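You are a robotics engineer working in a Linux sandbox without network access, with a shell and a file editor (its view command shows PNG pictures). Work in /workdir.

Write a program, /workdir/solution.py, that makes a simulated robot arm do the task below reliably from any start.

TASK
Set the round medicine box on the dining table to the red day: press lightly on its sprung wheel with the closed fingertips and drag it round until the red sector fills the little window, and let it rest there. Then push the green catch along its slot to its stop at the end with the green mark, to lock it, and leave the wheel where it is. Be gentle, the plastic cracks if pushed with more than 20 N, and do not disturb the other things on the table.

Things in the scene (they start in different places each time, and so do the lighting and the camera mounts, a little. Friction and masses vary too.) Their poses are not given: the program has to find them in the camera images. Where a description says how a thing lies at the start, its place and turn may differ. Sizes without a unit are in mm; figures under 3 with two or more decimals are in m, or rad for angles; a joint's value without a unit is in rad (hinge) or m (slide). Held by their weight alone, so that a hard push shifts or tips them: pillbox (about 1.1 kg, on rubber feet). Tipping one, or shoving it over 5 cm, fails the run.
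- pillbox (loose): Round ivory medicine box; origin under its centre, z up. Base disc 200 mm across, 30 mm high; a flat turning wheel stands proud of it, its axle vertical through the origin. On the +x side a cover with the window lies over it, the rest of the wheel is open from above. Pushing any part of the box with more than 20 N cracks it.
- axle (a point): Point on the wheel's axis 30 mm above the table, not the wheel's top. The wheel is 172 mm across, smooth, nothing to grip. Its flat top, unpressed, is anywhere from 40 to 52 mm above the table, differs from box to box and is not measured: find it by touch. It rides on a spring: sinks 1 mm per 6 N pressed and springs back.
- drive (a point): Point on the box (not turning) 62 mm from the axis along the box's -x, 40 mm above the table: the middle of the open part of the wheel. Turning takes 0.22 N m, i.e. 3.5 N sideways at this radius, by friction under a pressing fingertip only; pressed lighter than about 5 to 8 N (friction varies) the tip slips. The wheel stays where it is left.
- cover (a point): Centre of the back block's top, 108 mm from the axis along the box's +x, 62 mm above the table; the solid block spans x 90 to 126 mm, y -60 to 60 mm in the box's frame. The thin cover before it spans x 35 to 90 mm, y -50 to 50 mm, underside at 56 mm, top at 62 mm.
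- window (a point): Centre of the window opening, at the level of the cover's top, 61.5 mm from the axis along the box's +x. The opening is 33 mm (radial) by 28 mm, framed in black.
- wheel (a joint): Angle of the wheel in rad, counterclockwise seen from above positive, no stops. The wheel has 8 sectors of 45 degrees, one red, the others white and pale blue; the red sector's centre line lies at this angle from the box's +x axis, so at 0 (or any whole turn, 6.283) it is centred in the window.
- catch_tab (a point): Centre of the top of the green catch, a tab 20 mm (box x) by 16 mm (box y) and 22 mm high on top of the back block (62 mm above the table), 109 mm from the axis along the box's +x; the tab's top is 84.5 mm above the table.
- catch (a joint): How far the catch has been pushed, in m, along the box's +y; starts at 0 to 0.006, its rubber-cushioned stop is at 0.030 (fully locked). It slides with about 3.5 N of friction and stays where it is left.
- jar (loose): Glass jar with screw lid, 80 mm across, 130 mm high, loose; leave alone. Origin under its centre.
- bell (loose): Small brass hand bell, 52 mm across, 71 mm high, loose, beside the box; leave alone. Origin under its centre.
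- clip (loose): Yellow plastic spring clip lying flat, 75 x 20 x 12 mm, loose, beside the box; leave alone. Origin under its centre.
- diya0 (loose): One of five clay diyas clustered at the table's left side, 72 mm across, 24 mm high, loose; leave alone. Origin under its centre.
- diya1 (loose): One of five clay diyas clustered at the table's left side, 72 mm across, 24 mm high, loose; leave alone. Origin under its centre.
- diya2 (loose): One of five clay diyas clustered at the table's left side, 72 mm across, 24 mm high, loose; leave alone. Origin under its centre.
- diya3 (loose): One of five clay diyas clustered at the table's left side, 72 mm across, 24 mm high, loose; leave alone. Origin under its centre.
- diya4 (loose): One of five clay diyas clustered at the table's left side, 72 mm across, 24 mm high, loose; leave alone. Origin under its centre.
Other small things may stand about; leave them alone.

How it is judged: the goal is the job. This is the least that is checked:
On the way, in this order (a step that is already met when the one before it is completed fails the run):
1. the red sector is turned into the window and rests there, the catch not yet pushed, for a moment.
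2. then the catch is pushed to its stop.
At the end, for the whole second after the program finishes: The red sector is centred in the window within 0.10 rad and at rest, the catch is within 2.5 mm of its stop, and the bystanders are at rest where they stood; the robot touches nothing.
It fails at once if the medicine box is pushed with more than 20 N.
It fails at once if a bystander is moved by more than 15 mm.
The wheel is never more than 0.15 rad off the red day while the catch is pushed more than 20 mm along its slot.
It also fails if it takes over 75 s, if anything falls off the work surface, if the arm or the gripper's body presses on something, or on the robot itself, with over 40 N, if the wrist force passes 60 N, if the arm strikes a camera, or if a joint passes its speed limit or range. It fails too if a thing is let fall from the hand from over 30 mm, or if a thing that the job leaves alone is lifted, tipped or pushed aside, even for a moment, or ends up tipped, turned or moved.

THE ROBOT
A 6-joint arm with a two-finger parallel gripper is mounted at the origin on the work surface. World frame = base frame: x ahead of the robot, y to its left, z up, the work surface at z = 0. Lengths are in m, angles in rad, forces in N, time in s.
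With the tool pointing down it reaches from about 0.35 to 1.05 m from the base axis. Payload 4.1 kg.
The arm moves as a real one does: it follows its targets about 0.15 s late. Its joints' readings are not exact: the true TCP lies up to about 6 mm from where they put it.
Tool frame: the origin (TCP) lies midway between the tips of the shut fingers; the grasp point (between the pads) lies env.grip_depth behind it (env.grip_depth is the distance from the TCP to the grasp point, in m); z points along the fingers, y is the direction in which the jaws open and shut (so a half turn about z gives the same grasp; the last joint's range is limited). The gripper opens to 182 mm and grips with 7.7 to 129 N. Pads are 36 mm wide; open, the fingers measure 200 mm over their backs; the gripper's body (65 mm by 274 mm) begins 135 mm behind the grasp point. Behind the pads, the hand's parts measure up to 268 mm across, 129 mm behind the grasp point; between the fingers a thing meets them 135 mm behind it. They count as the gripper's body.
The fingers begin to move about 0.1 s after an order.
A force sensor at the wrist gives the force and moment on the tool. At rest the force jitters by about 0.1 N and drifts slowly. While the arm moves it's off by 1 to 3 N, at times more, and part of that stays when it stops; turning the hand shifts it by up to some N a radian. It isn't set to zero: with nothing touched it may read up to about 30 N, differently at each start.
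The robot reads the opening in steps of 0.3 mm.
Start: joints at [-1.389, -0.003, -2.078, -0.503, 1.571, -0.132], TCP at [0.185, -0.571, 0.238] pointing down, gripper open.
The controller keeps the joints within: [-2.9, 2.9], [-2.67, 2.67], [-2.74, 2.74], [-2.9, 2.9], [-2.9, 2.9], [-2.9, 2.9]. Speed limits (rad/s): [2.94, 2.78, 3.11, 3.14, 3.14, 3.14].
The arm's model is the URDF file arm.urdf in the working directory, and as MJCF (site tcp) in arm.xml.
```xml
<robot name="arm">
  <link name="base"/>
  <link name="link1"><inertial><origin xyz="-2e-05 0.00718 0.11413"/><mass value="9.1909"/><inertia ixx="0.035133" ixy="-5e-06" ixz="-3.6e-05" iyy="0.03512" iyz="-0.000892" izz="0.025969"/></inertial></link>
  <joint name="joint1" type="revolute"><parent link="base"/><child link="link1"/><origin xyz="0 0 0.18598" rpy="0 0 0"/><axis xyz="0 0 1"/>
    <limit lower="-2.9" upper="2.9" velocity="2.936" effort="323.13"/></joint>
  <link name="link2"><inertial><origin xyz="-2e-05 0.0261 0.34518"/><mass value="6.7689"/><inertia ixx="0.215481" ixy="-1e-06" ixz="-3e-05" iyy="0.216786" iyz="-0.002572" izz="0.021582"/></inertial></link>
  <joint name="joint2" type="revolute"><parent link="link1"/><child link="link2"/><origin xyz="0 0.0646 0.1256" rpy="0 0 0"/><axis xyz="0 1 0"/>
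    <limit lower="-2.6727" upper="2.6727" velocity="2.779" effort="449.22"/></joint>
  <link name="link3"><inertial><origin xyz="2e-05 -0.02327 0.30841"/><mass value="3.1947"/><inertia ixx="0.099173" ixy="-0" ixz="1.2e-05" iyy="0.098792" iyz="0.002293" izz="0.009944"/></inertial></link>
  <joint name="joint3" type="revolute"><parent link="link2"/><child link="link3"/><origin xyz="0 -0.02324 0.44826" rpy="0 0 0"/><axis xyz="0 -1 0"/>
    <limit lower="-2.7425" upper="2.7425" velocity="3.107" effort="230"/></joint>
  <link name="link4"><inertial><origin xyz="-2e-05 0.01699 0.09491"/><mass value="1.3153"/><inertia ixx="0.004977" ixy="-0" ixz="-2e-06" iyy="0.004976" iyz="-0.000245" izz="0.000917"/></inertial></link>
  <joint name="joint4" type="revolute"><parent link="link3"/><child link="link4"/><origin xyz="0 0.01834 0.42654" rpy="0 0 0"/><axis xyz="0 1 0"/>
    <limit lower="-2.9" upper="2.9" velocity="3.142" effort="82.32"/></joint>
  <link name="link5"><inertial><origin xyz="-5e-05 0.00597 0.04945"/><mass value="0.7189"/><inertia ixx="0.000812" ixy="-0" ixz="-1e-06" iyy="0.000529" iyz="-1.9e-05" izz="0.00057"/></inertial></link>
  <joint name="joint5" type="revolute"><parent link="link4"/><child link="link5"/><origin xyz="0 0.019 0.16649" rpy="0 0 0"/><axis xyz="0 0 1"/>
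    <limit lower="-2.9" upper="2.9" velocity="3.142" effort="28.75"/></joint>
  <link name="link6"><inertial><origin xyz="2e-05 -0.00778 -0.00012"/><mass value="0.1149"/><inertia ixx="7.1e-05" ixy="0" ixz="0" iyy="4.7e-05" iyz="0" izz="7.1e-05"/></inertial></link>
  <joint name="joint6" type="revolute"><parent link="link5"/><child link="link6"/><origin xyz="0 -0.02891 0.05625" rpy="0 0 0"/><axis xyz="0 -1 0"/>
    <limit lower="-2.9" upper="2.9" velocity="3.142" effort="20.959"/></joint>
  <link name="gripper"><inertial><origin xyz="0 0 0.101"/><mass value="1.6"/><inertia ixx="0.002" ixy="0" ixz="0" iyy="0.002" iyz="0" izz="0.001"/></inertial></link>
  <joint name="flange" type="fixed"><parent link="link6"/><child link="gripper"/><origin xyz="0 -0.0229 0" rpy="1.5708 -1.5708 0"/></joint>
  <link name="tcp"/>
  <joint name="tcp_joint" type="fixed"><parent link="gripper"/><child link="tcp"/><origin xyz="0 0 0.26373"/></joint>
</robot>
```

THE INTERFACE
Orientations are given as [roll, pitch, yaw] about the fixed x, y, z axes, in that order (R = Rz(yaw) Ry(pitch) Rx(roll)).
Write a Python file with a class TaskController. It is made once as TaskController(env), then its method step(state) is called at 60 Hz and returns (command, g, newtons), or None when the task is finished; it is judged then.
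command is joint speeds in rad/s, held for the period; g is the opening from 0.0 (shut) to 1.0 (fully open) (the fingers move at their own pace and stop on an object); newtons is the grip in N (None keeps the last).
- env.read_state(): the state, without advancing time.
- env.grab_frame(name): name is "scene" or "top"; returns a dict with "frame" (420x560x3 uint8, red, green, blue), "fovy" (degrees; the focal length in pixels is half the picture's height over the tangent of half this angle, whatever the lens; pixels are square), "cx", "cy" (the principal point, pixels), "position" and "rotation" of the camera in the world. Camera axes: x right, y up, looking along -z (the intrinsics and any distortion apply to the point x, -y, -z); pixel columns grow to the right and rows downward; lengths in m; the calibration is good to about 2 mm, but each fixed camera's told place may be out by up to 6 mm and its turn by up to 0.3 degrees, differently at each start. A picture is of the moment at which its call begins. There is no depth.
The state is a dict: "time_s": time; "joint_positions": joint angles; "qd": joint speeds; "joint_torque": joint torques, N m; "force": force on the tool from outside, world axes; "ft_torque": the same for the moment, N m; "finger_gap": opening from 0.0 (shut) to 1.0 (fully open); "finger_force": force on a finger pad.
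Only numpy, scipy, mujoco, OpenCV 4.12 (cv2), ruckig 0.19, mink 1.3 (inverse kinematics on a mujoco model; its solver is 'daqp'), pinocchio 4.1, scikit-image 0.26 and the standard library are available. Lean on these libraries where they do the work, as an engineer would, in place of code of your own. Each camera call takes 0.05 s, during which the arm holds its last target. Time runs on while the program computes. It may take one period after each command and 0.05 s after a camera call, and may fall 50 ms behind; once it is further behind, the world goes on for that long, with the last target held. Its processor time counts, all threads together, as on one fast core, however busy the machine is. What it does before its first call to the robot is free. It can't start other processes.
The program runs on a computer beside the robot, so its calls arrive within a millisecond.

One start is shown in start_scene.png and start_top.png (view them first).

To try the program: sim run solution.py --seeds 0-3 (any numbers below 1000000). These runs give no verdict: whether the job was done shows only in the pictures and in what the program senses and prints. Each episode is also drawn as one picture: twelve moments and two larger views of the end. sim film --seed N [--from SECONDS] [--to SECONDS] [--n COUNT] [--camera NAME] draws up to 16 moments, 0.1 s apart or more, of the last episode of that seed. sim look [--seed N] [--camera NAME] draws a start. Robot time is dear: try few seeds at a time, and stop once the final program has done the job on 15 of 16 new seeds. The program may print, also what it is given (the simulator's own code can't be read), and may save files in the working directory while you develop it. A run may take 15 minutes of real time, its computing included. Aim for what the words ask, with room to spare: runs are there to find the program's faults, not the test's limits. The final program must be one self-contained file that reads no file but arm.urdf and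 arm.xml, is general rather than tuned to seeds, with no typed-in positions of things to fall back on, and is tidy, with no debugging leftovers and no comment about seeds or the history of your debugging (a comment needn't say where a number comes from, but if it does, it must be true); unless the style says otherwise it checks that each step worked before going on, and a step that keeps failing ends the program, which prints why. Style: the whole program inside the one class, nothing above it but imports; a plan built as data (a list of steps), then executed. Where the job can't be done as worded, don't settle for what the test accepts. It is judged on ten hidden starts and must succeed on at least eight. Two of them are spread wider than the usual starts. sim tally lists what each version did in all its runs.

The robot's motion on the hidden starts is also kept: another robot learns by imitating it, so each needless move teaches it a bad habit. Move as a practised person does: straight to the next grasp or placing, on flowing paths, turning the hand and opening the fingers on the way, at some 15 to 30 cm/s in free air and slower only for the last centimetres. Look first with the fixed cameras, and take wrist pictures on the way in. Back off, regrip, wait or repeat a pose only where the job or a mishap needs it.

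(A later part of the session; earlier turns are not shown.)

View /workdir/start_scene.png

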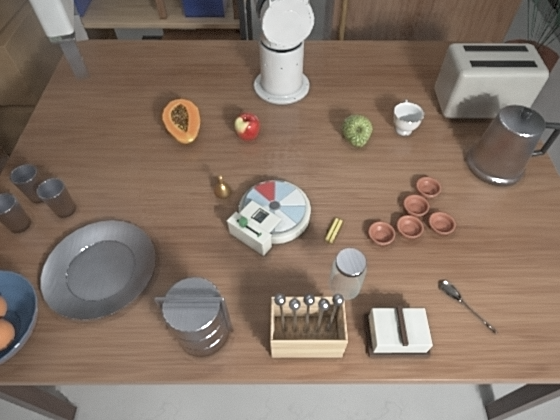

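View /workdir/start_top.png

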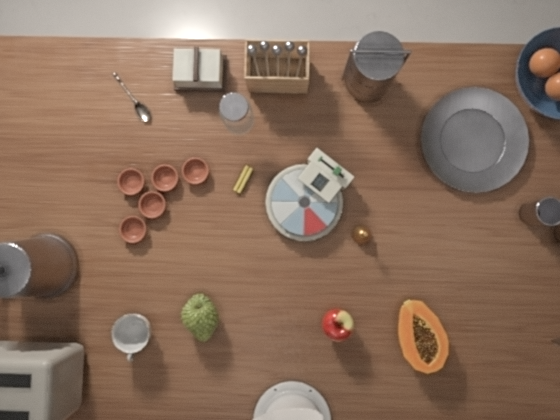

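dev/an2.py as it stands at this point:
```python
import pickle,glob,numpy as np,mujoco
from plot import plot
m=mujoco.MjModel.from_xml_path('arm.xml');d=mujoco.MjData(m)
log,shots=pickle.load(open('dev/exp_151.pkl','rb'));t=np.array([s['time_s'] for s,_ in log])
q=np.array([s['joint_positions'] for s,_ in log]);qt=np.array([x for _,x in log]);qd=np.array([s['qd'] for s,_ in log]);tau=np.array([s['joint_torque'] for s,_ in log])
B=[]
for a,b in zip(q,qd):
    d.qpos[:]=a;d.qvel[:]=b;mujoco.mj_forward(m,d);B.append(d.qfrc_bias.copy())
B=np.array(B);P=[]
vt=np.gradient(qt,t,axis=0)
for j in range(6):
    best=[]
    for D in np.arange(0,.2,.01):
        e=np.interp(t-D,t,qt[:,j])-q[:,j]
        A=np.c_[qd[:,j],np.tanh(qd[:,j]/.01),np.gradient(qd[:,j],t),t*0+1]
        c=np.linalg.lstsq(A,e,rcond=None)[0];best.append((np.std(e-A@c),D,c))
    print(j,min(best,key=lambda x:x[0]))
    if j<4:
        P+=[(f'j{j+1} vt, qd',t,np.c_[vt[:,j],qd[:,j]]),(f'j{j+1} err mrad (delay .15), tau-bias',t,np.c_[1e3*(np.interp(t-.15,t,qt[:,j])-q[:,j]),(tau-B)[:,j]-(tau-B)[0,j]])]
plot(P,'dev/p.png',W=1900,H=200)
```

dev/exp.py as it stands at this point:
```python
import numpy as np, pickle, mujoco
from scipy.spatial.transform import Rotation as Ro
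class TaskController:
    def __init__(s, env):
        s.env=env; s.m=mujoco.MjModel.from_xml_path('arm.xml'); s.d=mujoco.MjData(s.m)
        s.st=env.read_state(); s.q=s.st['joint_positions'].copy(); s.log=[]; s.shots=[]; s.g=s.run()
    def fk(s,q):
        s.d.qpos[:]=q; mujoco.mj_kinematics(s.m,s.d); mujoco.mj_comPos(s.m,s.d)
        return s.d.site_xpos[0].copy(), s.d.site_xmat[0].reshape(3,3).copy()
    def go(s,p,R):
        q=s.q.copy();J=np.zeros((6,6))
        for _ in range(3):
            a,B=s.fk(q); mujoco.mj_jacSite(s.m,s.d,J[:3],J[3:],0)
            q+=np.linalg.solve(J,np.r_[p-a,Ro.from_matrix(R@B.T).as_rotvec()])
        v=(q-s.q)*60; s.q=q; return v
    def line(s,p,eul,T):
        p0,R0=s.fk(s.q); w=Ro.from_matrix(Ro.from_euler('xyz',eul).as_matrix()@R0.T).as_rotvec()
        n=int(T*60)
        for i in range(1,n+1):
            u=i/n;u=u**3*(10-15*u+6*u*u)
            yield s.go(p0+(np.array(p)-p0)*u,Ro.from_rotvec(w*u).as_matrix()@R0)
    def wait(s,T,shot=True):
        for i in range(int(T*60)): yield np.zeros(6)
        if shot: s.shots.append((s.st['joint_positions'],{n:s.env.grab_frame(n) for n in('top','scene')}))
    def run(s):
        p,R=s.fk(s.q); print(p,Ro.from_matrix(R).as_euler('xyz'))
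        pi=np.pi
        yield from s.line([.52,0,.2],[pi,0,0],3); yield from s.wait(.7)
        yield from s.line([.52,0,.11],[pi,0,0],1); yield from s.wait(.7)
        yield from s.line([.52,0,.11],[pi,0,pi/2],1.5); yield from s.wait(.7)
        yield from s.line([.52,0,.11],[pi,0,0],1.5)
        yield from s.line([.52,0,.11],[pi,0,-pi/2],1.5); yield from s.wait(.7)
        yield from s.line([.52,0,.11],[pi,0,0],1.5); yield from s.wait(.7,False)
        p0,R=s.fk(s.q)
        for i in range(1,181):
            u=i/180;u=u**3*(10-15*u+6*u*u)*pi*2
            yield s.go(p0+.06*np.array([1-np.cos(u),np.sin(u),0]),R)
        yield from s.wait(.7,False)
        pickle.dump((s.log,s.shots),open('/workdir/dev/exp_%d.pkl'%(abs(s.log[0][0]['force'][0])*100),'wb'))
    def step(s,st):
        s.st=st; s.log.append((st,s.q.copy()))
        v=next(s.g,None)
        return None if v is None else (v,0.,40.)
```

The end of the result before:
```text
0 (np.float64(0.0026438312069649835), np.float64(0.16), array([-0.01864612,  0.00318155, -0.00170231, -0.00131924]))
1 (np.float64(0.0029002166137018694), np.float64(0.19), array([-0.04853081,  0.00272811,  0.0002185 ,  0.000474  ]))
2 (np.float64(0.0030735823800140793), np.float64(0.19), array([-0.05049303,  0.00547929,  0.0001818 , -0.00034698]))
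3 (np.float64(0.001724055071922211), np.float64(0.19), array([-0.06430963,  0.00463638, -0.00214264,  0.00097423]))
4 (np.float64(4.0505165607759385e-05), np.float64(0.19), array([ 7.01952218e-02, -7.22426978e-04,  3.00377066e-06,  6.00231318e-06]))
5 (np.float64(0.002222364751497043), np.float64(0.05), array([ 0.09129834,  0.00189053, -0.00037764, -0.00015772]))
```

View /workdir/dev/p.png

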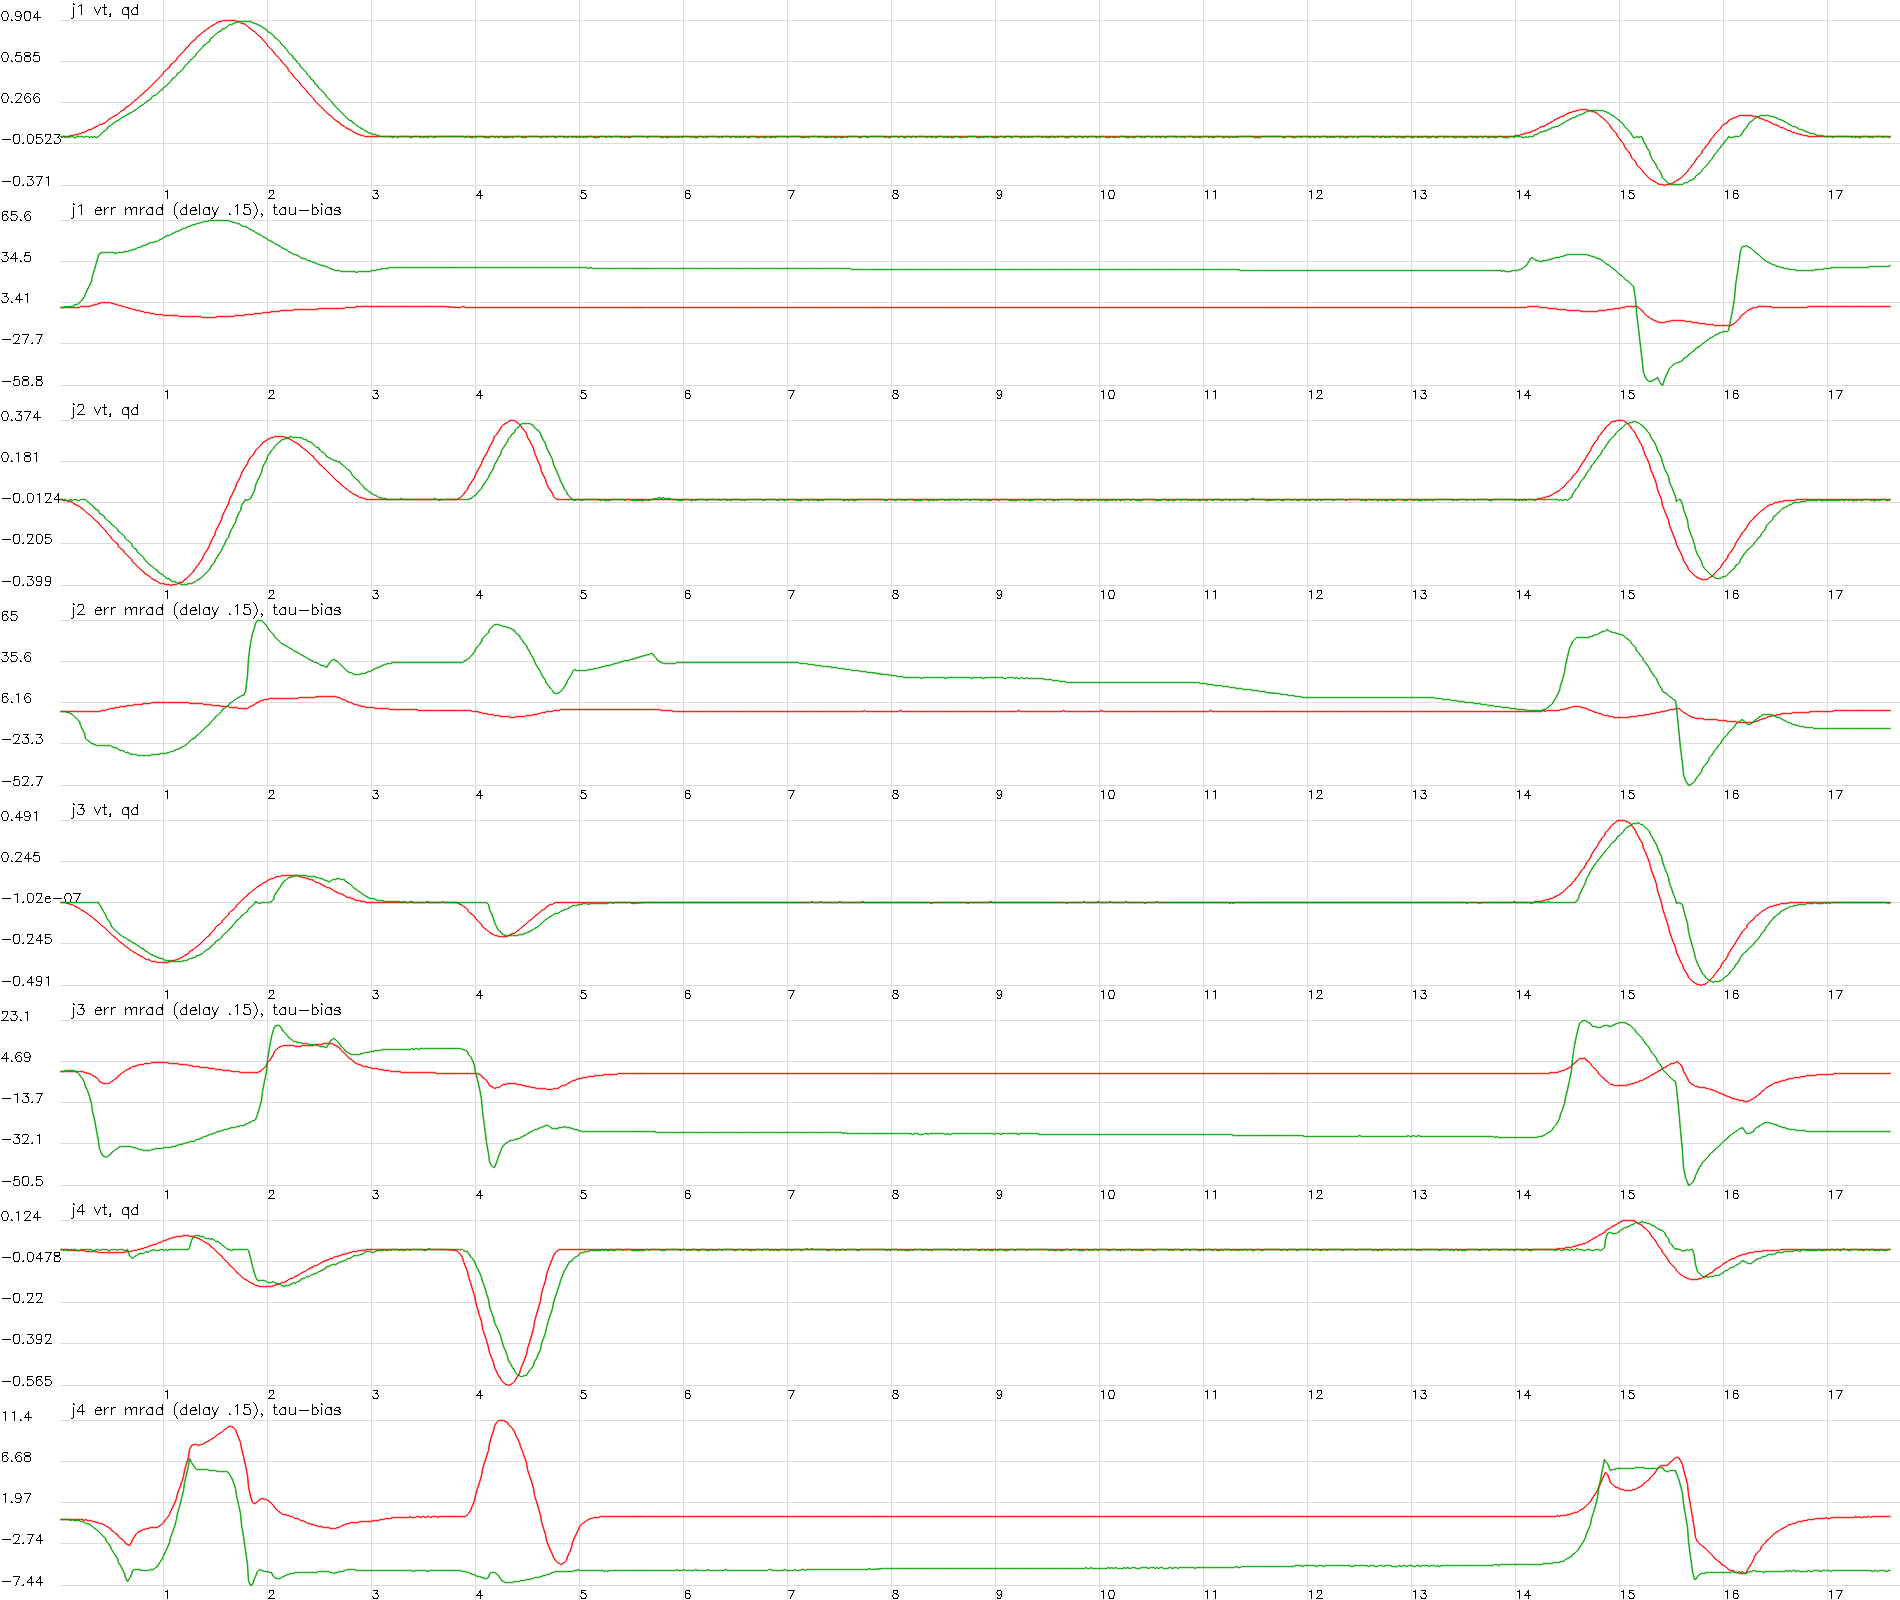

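```bash
cd /workdir; cat > dev/an3.py <<'E'
exec(open('dev/an2.py').read().split('vt=')[0])
from scipy.signal import lfilter
# uniform grid
T=np.arange(t[0],t[-1],1/600)
I=lambda y:np.interp(T,t,y)
qtu=[I(qt[:,j]) for j in range(6)]
for j in (0,1,2,3,5):
    best=[]
    y=(tau-B)[:,j]
    for D in np.arange(0,.13,.005):
      for tc in (1e-4,.01,.02,.03,.045,.06,.08,.1):
        a=np.exp(-1/600/tc); f=lfilter([1-a],[1,-a],qtu[j]-qtu[j][0])+qtu[j][0]
        r=np.interp(t-D,T,f); rv=np.interp(t-D,T,np.gradient(f,T))
        A=np.c_[r-q[:,j],qd[:,j],rv]
        # differences over 6 steps remove slow integrator
        k=4;dA=A[k:]-A[:-k];dy=y[k:]-y[:-k]
        c=np.linalg.lstsq(dA,dy,rcond=None)[0];best.append((np.std(dy-dA@c),D,tc,c,y-A@c,A[:,0]))
    best.sort(key=lambda x:x[0]);b=best[0];print(j,[x[:4] for x in best[:2]])
    P+=[(f'j{j+1} resid, tau',t,np.c_[b[4],y]),(f'j{j+1} err',t,np.clip(b[5]*1e3,-20,20))]
plot(P,'dev/p.png',W=1900,H=170)
E
python3 dev/an3.py
```

View /workdir/dev/p.png

```text
0 [(np.float64(1.3912865914133035), np.float64(0.015), 0.045, array([ 4.25276475e+03, -3.10163501e+02, -3.67460988e+00])), (np.float64(1.3913908179921044), np.float64(0.02), 0.045, array([4254.16207695, -310.13463322,   17.40047712]))]
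1 [(np.float64(2.310863863272086), np.float64(0.005), 0.08, array([4063.59087226, -337.72322127,  150.50477406])), (np.float64(2.311291498178488), np.float64(0.01), 0.08, array([4039.54963502, -343.72653546,  178.19931371]))]
2 [(np.float64(1.877339774862351), np.float64(0.0), 0.1, array([2711.05641036, -128.32491124,   33.47309865])), (np.float64(1.878788937849604), np.float64(0.005), 0.1, array([2714.15006797, -128.62851413,   47.06675948]))]
3 [(np.float64(0.25969571562561705), np.float64(0.025), 0.1, array([1185.2958704 ,  -26.33780983,    6.53033013])), (np.float64(0.25970428796875633), np.float64(0.015), 0.1, array([1185.4690011 ,  -26.31403158,   -5.36043116]))]
5 [(np.float64(0.13060150985471988), np.float64(0.03), 0.1, array([394.74225259,  -3.70579428,  -0.60193325])), (np.float64(0.13075354437465106), np.float64(0.035), 0.1, array([396.99241199,  -3.41117381,   1.05018124]))]
```

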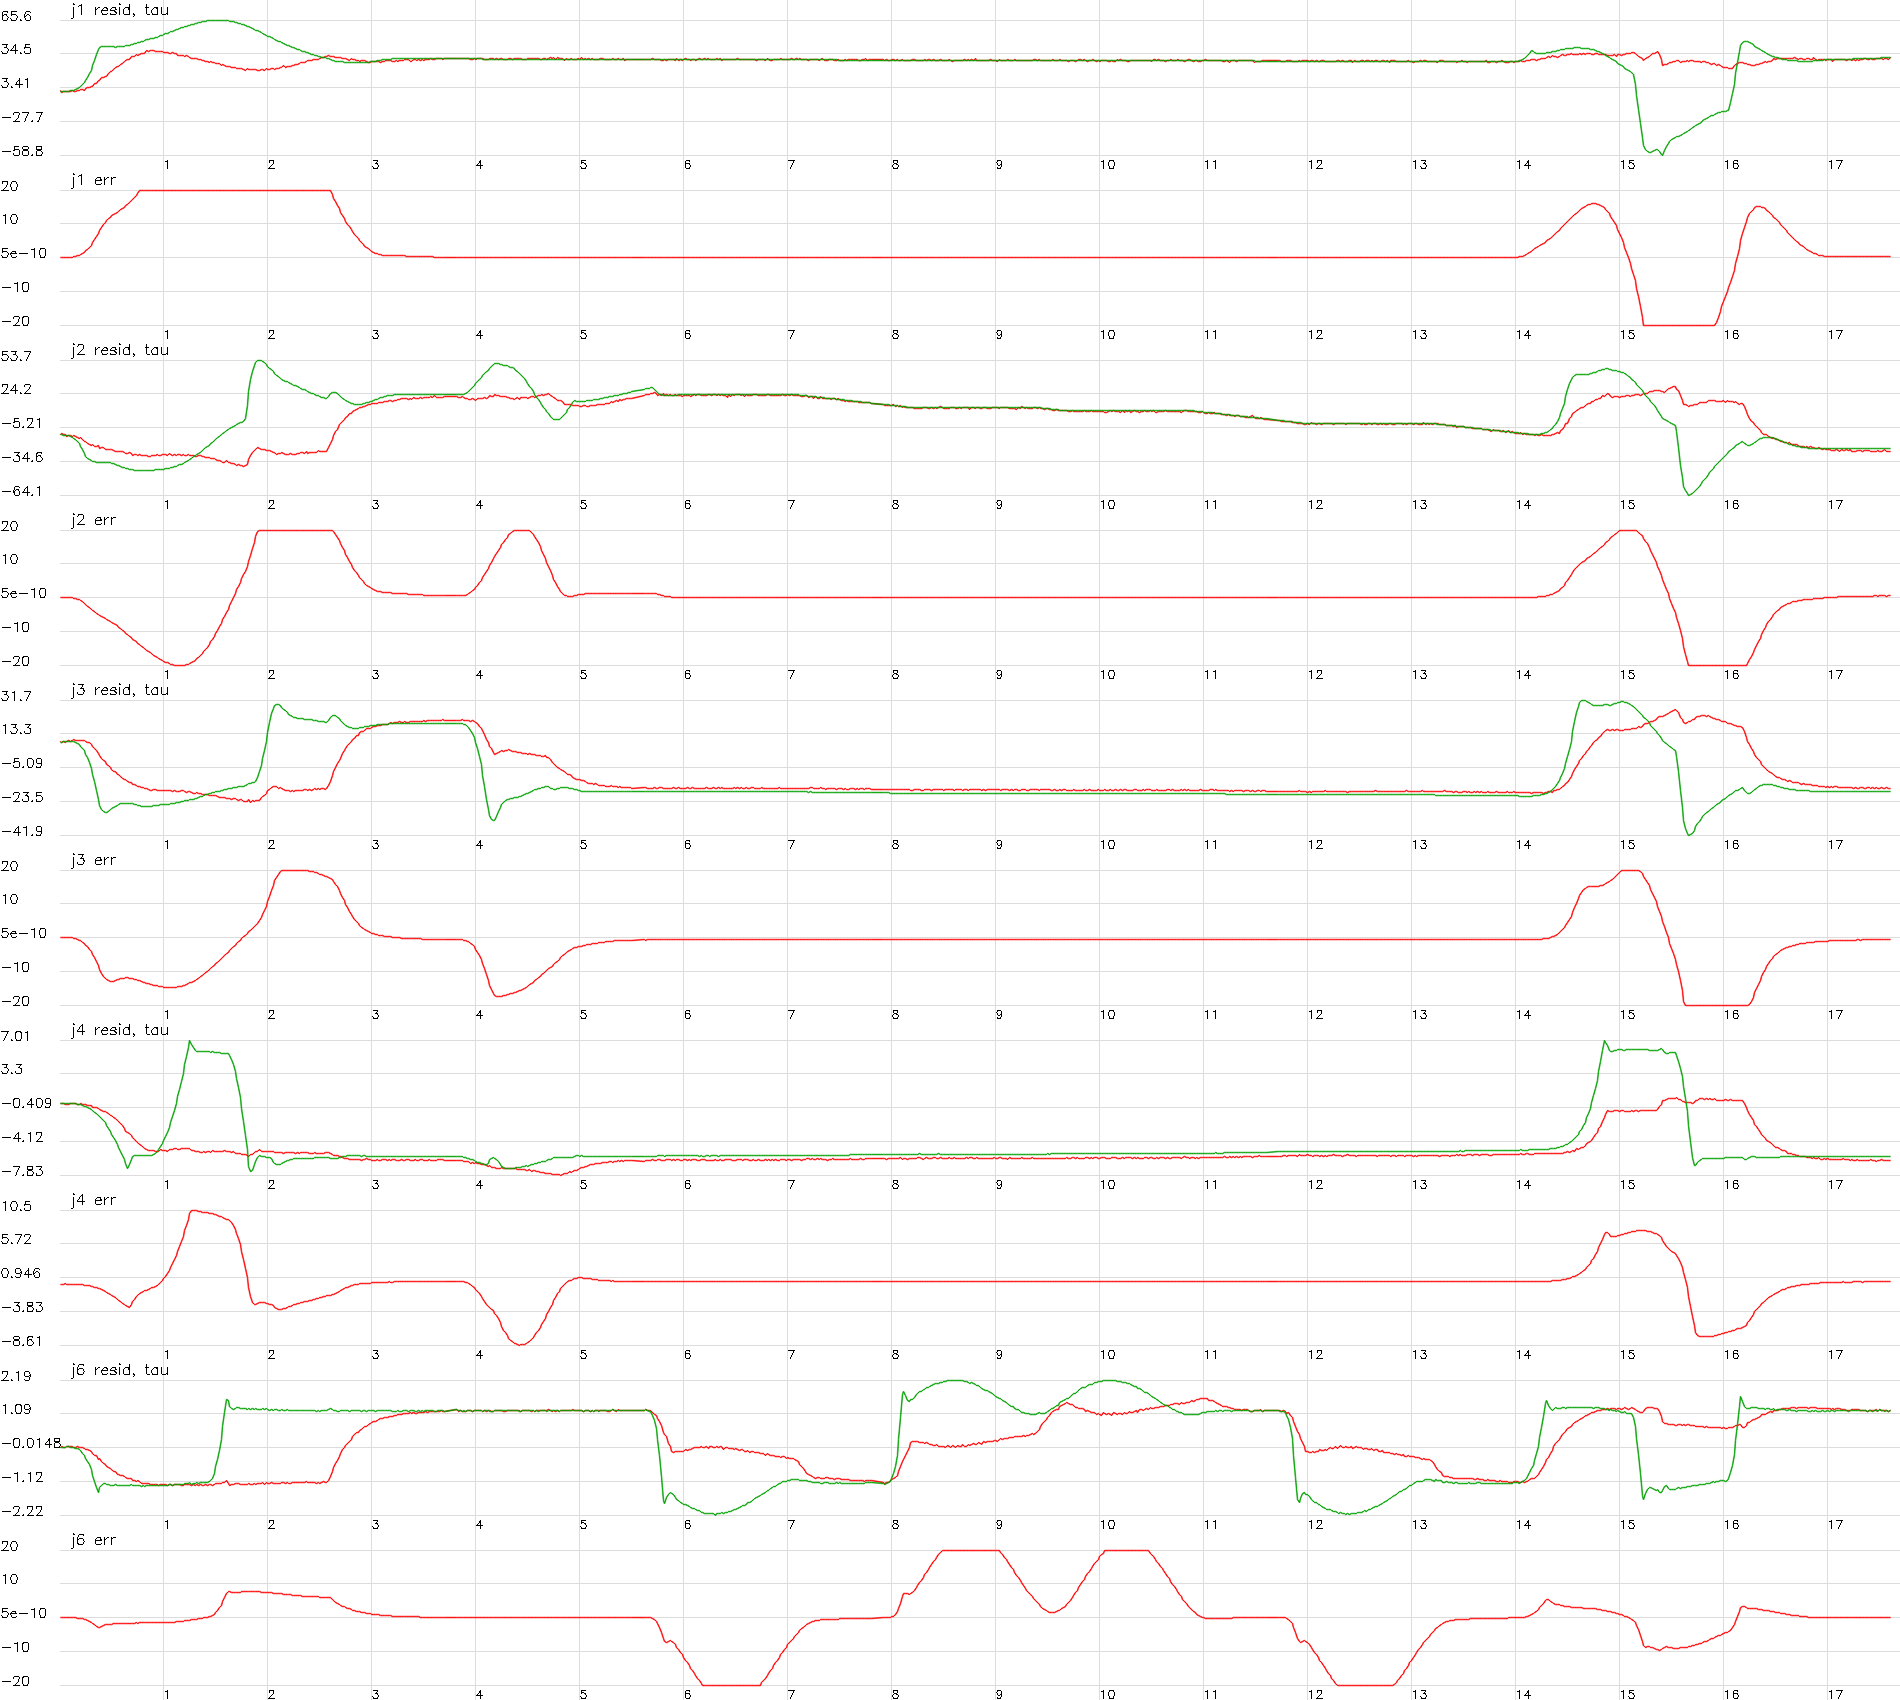

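```bash
cd /workdir; python3 - <<'E'
s=open('dev/exp.py').read()
a=s.index("        yield from s.line([.52,0,.2]"); b=s.index("        pickle.dump")
s=s[:a]+'''        yield from s.wait(.3,False)
        def jv(v,n):
            for i in range(n):
                s.q=s.q+np.array(v)/60; yield np.array(v,float)
        yield from jv([.06]*6,1); yield from s.wait(.6,False)
        yield from jv([-.12]*6,1); yield from s.wait(.6,False)
        yield from jv([.06]*6,1); yield from s.wait(.4,False)
        yield from s.line([.52,0,.15],[pi,0,0],2.6); yield from s.wait(.5,False)
        for v in (.02,-.02,.06,-.06):
            yield from jv([v]*6,60)
        yield from s.wait(.4,False)
        for v in (.1,.2,.3,.5):
            yield from jv([.02,0,0,0,0,v],40)
            yield from jv([-.02,0,0,0,0,v],40)
        yield from s.wait(.4,False)
'''+s[b:].replace('exp_%d','id_%d')
open('dev/exp2.py','w').write(s)
E
sim run dev/exp2.py --seeds 12
cat > dev/an4.py <<'E'
exec(open('dev/an2.py').read().split('vt=')[0].replace("'dev/exp_151.pkl'","glob.glob('dev/id_*')[0]"))
np.set_printoptions(precision=3,suppress=True,linewidth=150)
for i in range(16,62): print(i,round(t[i],3),(qt[i]-qt[0])*1e3,(q[i]-q[0])*1e3,tau[i]-tau[:15].mean(0))
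for j in range(6):
    P+=[(f'j{j+1} tau-bias',t,(tau-B)[:,j])]
P+=[('qd',t,np.clip(qd,-.1,.1))]
plot(P,'dev/p.png',W=1900,H=220)
E
python3 dev/an4.py
```

View /workdir/dev/p.png

```text
seed 12: ran (16.48 s)
  peaks (forces smoothed over 0.04 s; joint_speed as a share of its limit): {'wrist_N': 1.29, 'joint_speed': 0.35}
  printed:
    [ 0.18458658 -0.57040314  0.23775618] [-3.14138227e+00  1.43198786e-03 -1.25799223e+00]
seed 12 drawn, picture: /workdir/pics/film_15_12.png
1 run
16 0.267 [0. 0. 0. 0. 0. 0.] [-0.014 -0.006  0.016 -0.006 -0.012 -0.001] [ 0.009 -1.712  1.326  0.001  0.006 -0.015]
17 0.283 [0. 0. 0. 0. 0. 0.] [-0.025 -0.01  -0.007  0.02  -0.001  0.009] [ 0.003 -1.896  1.457  0.01   0.004  0.015]
18 0.3 [0. 0. 0. 0. 0. 0.] [ 0.008 -0.013  0.013 -0.007 -0.025 -0.013] [-0.004 -2.09   1.576 -0.009 -0.009  0.   ]
19 0.317 [1. 1. 1. 1. 1. 1.] [-0.03  -0.018  0.013 -0.006 -0.012  0.002] [ 0.204 -2.028  1.834  0.025  0.008  0.014]
20 0.333 [1. 1. 1. 1. 1. 1.] [-0.01   0.002  0.006  0.009 -0.007  0.012] [ 1.324 -0.737  2.558  0.134  0.05   0.006]
21 0.35 [1. 1. 1. 1. 1. 1.] [-0.025 -0.014 -0.023  0.005 -0.012  0.002] [2.325 0.333 3.257 0.294 0.073 0.043]
22 0.367 [1. 1. 1. 1. 1. 1.] [-0.006  0.003 -0.005  0.016 -0.039 -0.001] [2.985 1.153 3.844 0.385 0.152 0.124]
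23 0.383 [1. 1. 1. 1. 1. 1.] [-0.014 -0.027  0.004  0.008 -0.021  0.005] [3.592 1.691 4.382 0.505 0.182 0.14 ]
24 0.4 [1. 1. 1. 1. 1. 1.] [-0.025 -0.001  0.007  0.01  -0.022  0.008] [3.996 2.145 4.85  0.617 0.244 0.218]
25 0.417 [1. 1. 1. 1. 1. 1.] [-0.026 -0.01   0.013 -0.02  -0.025 -0.022] [4.377 2.5   5.318 0.687 0.261 0.218]
26 0.433 [1. 1. 1. 1. 1. 1.] [-0.01  -0.002 -0.01   0.028 -0.016  0.01 ] [4.69  2.777 5.753 0.816 0.327 0.278]
27 0.45 [1. 1. 1. 1. 1. 1.] [-0.021 -0.027  0.004  0.002 -0.023  0.   ] [4.999 2.966 6.13  0.861 0.357 0.305]
28 0.467 [1. 1. 1. 1. 1. 1.] [-0.001  0.     0.008  0.015 -0.015 -0.021] [5.292 3.19  6.545 0.959 0.39  0.361]
29 0.483 [1. 1. 1. 1. 1. 1.] [-0.019 -0.013  0.025 -0.003 -0.015  0.007] [5.554 3.387 6.882 1.037 0.405 0.387]
30 0.5 [1. 1. 1. 1. 1. 1.] [-0.025 -0.01   0.016 -0.001 -0.01  -0.007] [5.822 3.597 7.282 1.087 0.457 0.417]
31 0.517 [1. 1. 1. 1. 1. 1.] [ 0.004 -0.009 -0.018  0.01  -0.009 -0.02 ] [6.08  3.822 7.639 1.166 0.498 0.476]
32 0.533 [1. 1. 1. 1. 1. 1.] [-0.018 -0.013 -0.007 -0.007 -0.007 -0.017] [6.379 4.    7.999 1.237 0.523 0.491]
33 0.55 [1. 1. 1. 1. 1. 1.] [-0.002 -0.001  0.     0.016 -0.017 -0.011] [6.638 4.229 8.377 1.294 0.567 0.533]
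34 0.567 [1. 1. 1. 1. 1. 1.] [-0.03  -0.019 -0.001  0.025 -0.027  0.001] [6.92  4.449 8.757 1.35  0.561 0.572]
35 0.583 [1. 1. 1. 1. 1. 1.] [-0.024 -0.002  0.018 -0.004 -0.021 -0.02 ] [7.191 4.671 9.102 1.398 0.625 0.612]
36 0.6 [1. 1. 1. 1. 1. 1.] [-0.027 -0.001  0.019 -0.012 -0.005 -0.005] [7.496 4.857 9.464 1.471 0.626 0.622]
37 0.617 [1. 1. 1. 1. 1. 1.] [-0.032 -0.01  -0.003 -0.006 -0.022  0.014] [7.759 5.088 9.83  1.545 0.682 0.667]
38 0.633 [1. 1. 1. 1. 1. 1.] [-0.015 -0.032  0.009 -0.012 -0.012 -0.013] [ 8.048  5.306 10.212  1.573  0.708  0.688]
39 0.65 [1. 1. 1. 1. 1. 1.] [-0.016 -0.014 -0.013 -0.004 -0.004 -0.023] [ 8.363  5.503 10.579  1.639  0.736  0.712]
40 0.667 [1. 1. 1. 1. 1. 1.] [-0.009 -0.008 -0.02  -0.005 -0.014  0.002] [ 8.643  5.758 10.928  1.702  0.784  0.74 ]
41 0.683 [1. 1. 1. 1. 1. 1.] [-0.012  0.006  0.004  0.022 -0.02  -0.017] [ 8.944  5.973 11.298  1.751  0.788  0.757]
42 0.7 [1. 1. 1. 1. 1. 1.] [-0.017 -0.012  0.008 -0.014 -0.024 -0.004] [ 9.251  6.19  11.667  1.797  0.806  0.825]
43 0.717 [1. 1. 1. 1. 1. 1.] [-0.    -0.018  0.008  0.008 -0.018 -0.018] [ 9.559  6.435 12.007  1.872  0.854  0.816]
44 0.733 [1. 1. 1. 1. 1. 1.] [-0.006 -0.008 -0.012  0.003  0.002 -0.017] [ 9.845  6.671 12.357  1.907  0.86   0.847]
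45 0.75 [1. 1. 1. 1. 1. 1.] [-0.015  0.008  0.02   0.002 -0.023 -0.018] [10.135  6.875 12.739  1.962  0.911  0.873]
46 0.767 [1. 1. 1. 1. 1. 1.] [-0.015 -0.007 -0.018 -0.003 -0.013 -0.023] [10.444  7.13  13.107  2.009  0.914  0.914]
47 0.783 [1. 1. 1. 1. 1. 1.] [-0.019  0.    -0.011  0.031 -0.023 -0.034] [10.75   7.371 13.482  2.091  0.951  0.912]
48 0.8 [1. 1. 1. 1. 1. 1.] [-0.023  0.004 -0.018  0.008 -0.008 -0.005] [11.072  7.62  13.843  2.13   1.001  0.938]
49 0.817 [1. 1. 1. 1. 1. 1.] [-0.024 -0.015  0.013  0.007 -0.012 -0.018] [11.371  7.851 12.967  2.189  1.004  0.99 ]
50 0.833 [1. 1. 1. 1. 1. 1.] [ 0.     0.005  0.175  0.007 -0.018 -0.012] [11.669  8.063 11.97   2.226  1.03   0.995]
51 0.85 [1. 1. 1. 1. 1. 1.] [-0.016 -0.014  0.415 -0.008 -0.015 -0.002] [11.971  8.291 10.848  2.291  1.05   1.035]
52 0.867 [1. 1. 1. 1. 1. 1.] [ 0.013 -0.013  0.682  0.008 -0.025  0.012] [12.29   8.529  9.81   2.33   1.075  1.088]
53 0.883 [1. 1. 1. 1. 1. 1.] [-0.023 -0.019  0.965  0.005 -0.018 -0.013] [12.593  8.773  9.208  2.371  1.108  1.084]
54 0.9 [1. 1. 1. 1. 1. 1.] [-0.027 -0.016  1.222 -0.014 -0.002 -0.021] [12.907  8.994  8.714  2.421  1.126  1.127]
55 0.917 [1. 1. 1. 1. 1. 1.] [-0.019 -0.015  1.465 -0.016 -0.012 -0.011] [13.203  9.232  8.334  2.482  1.169  1.139]
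56 0.933 [-1. -1. -1. -1. -1. -1.] [ 0.002 -0.     1.631  0.007  0.008 -0.009] [13.112  8.98   8.014  2.493  1.194  1.173]
57 0.95 [-1. -1. -1. -1. -1. -1.] [-0.019 -0.025  1.784  0.    -0.002  0.006] [11.119  6.289  7.112  2.29   1.157  1.146]
58 0.967 [-1. -1. -1. -1. -1. -1.] [-0.051 -0.004  1.861  0.003 -0.008 -0.012] [9.44  3.946 6.686 2.071 1.075 1.094]
59 0.983 [-1. -1. -1. -1. -1. -1.] [-0.002 -0.022  1.855 -0.003 -0.023 -0.002] [8.262 2.224 6.225 1.85  1.005 1.018]
60 1.0 [-1. -1. -1. -1. -1. -1.] [-0.026  0.002  1.829  0.019 -0.004 -0.008] [7.445 0.92  5.391 1.616 0.943 0.965]
61 1.017 [-1. -1. -1. -1. -1. -1.] [-0.014 -0.015  1.852 -0.009 -0.01   0.004] [ 6.878 -0.096  4.681  1.435  0.874  0.894]
```

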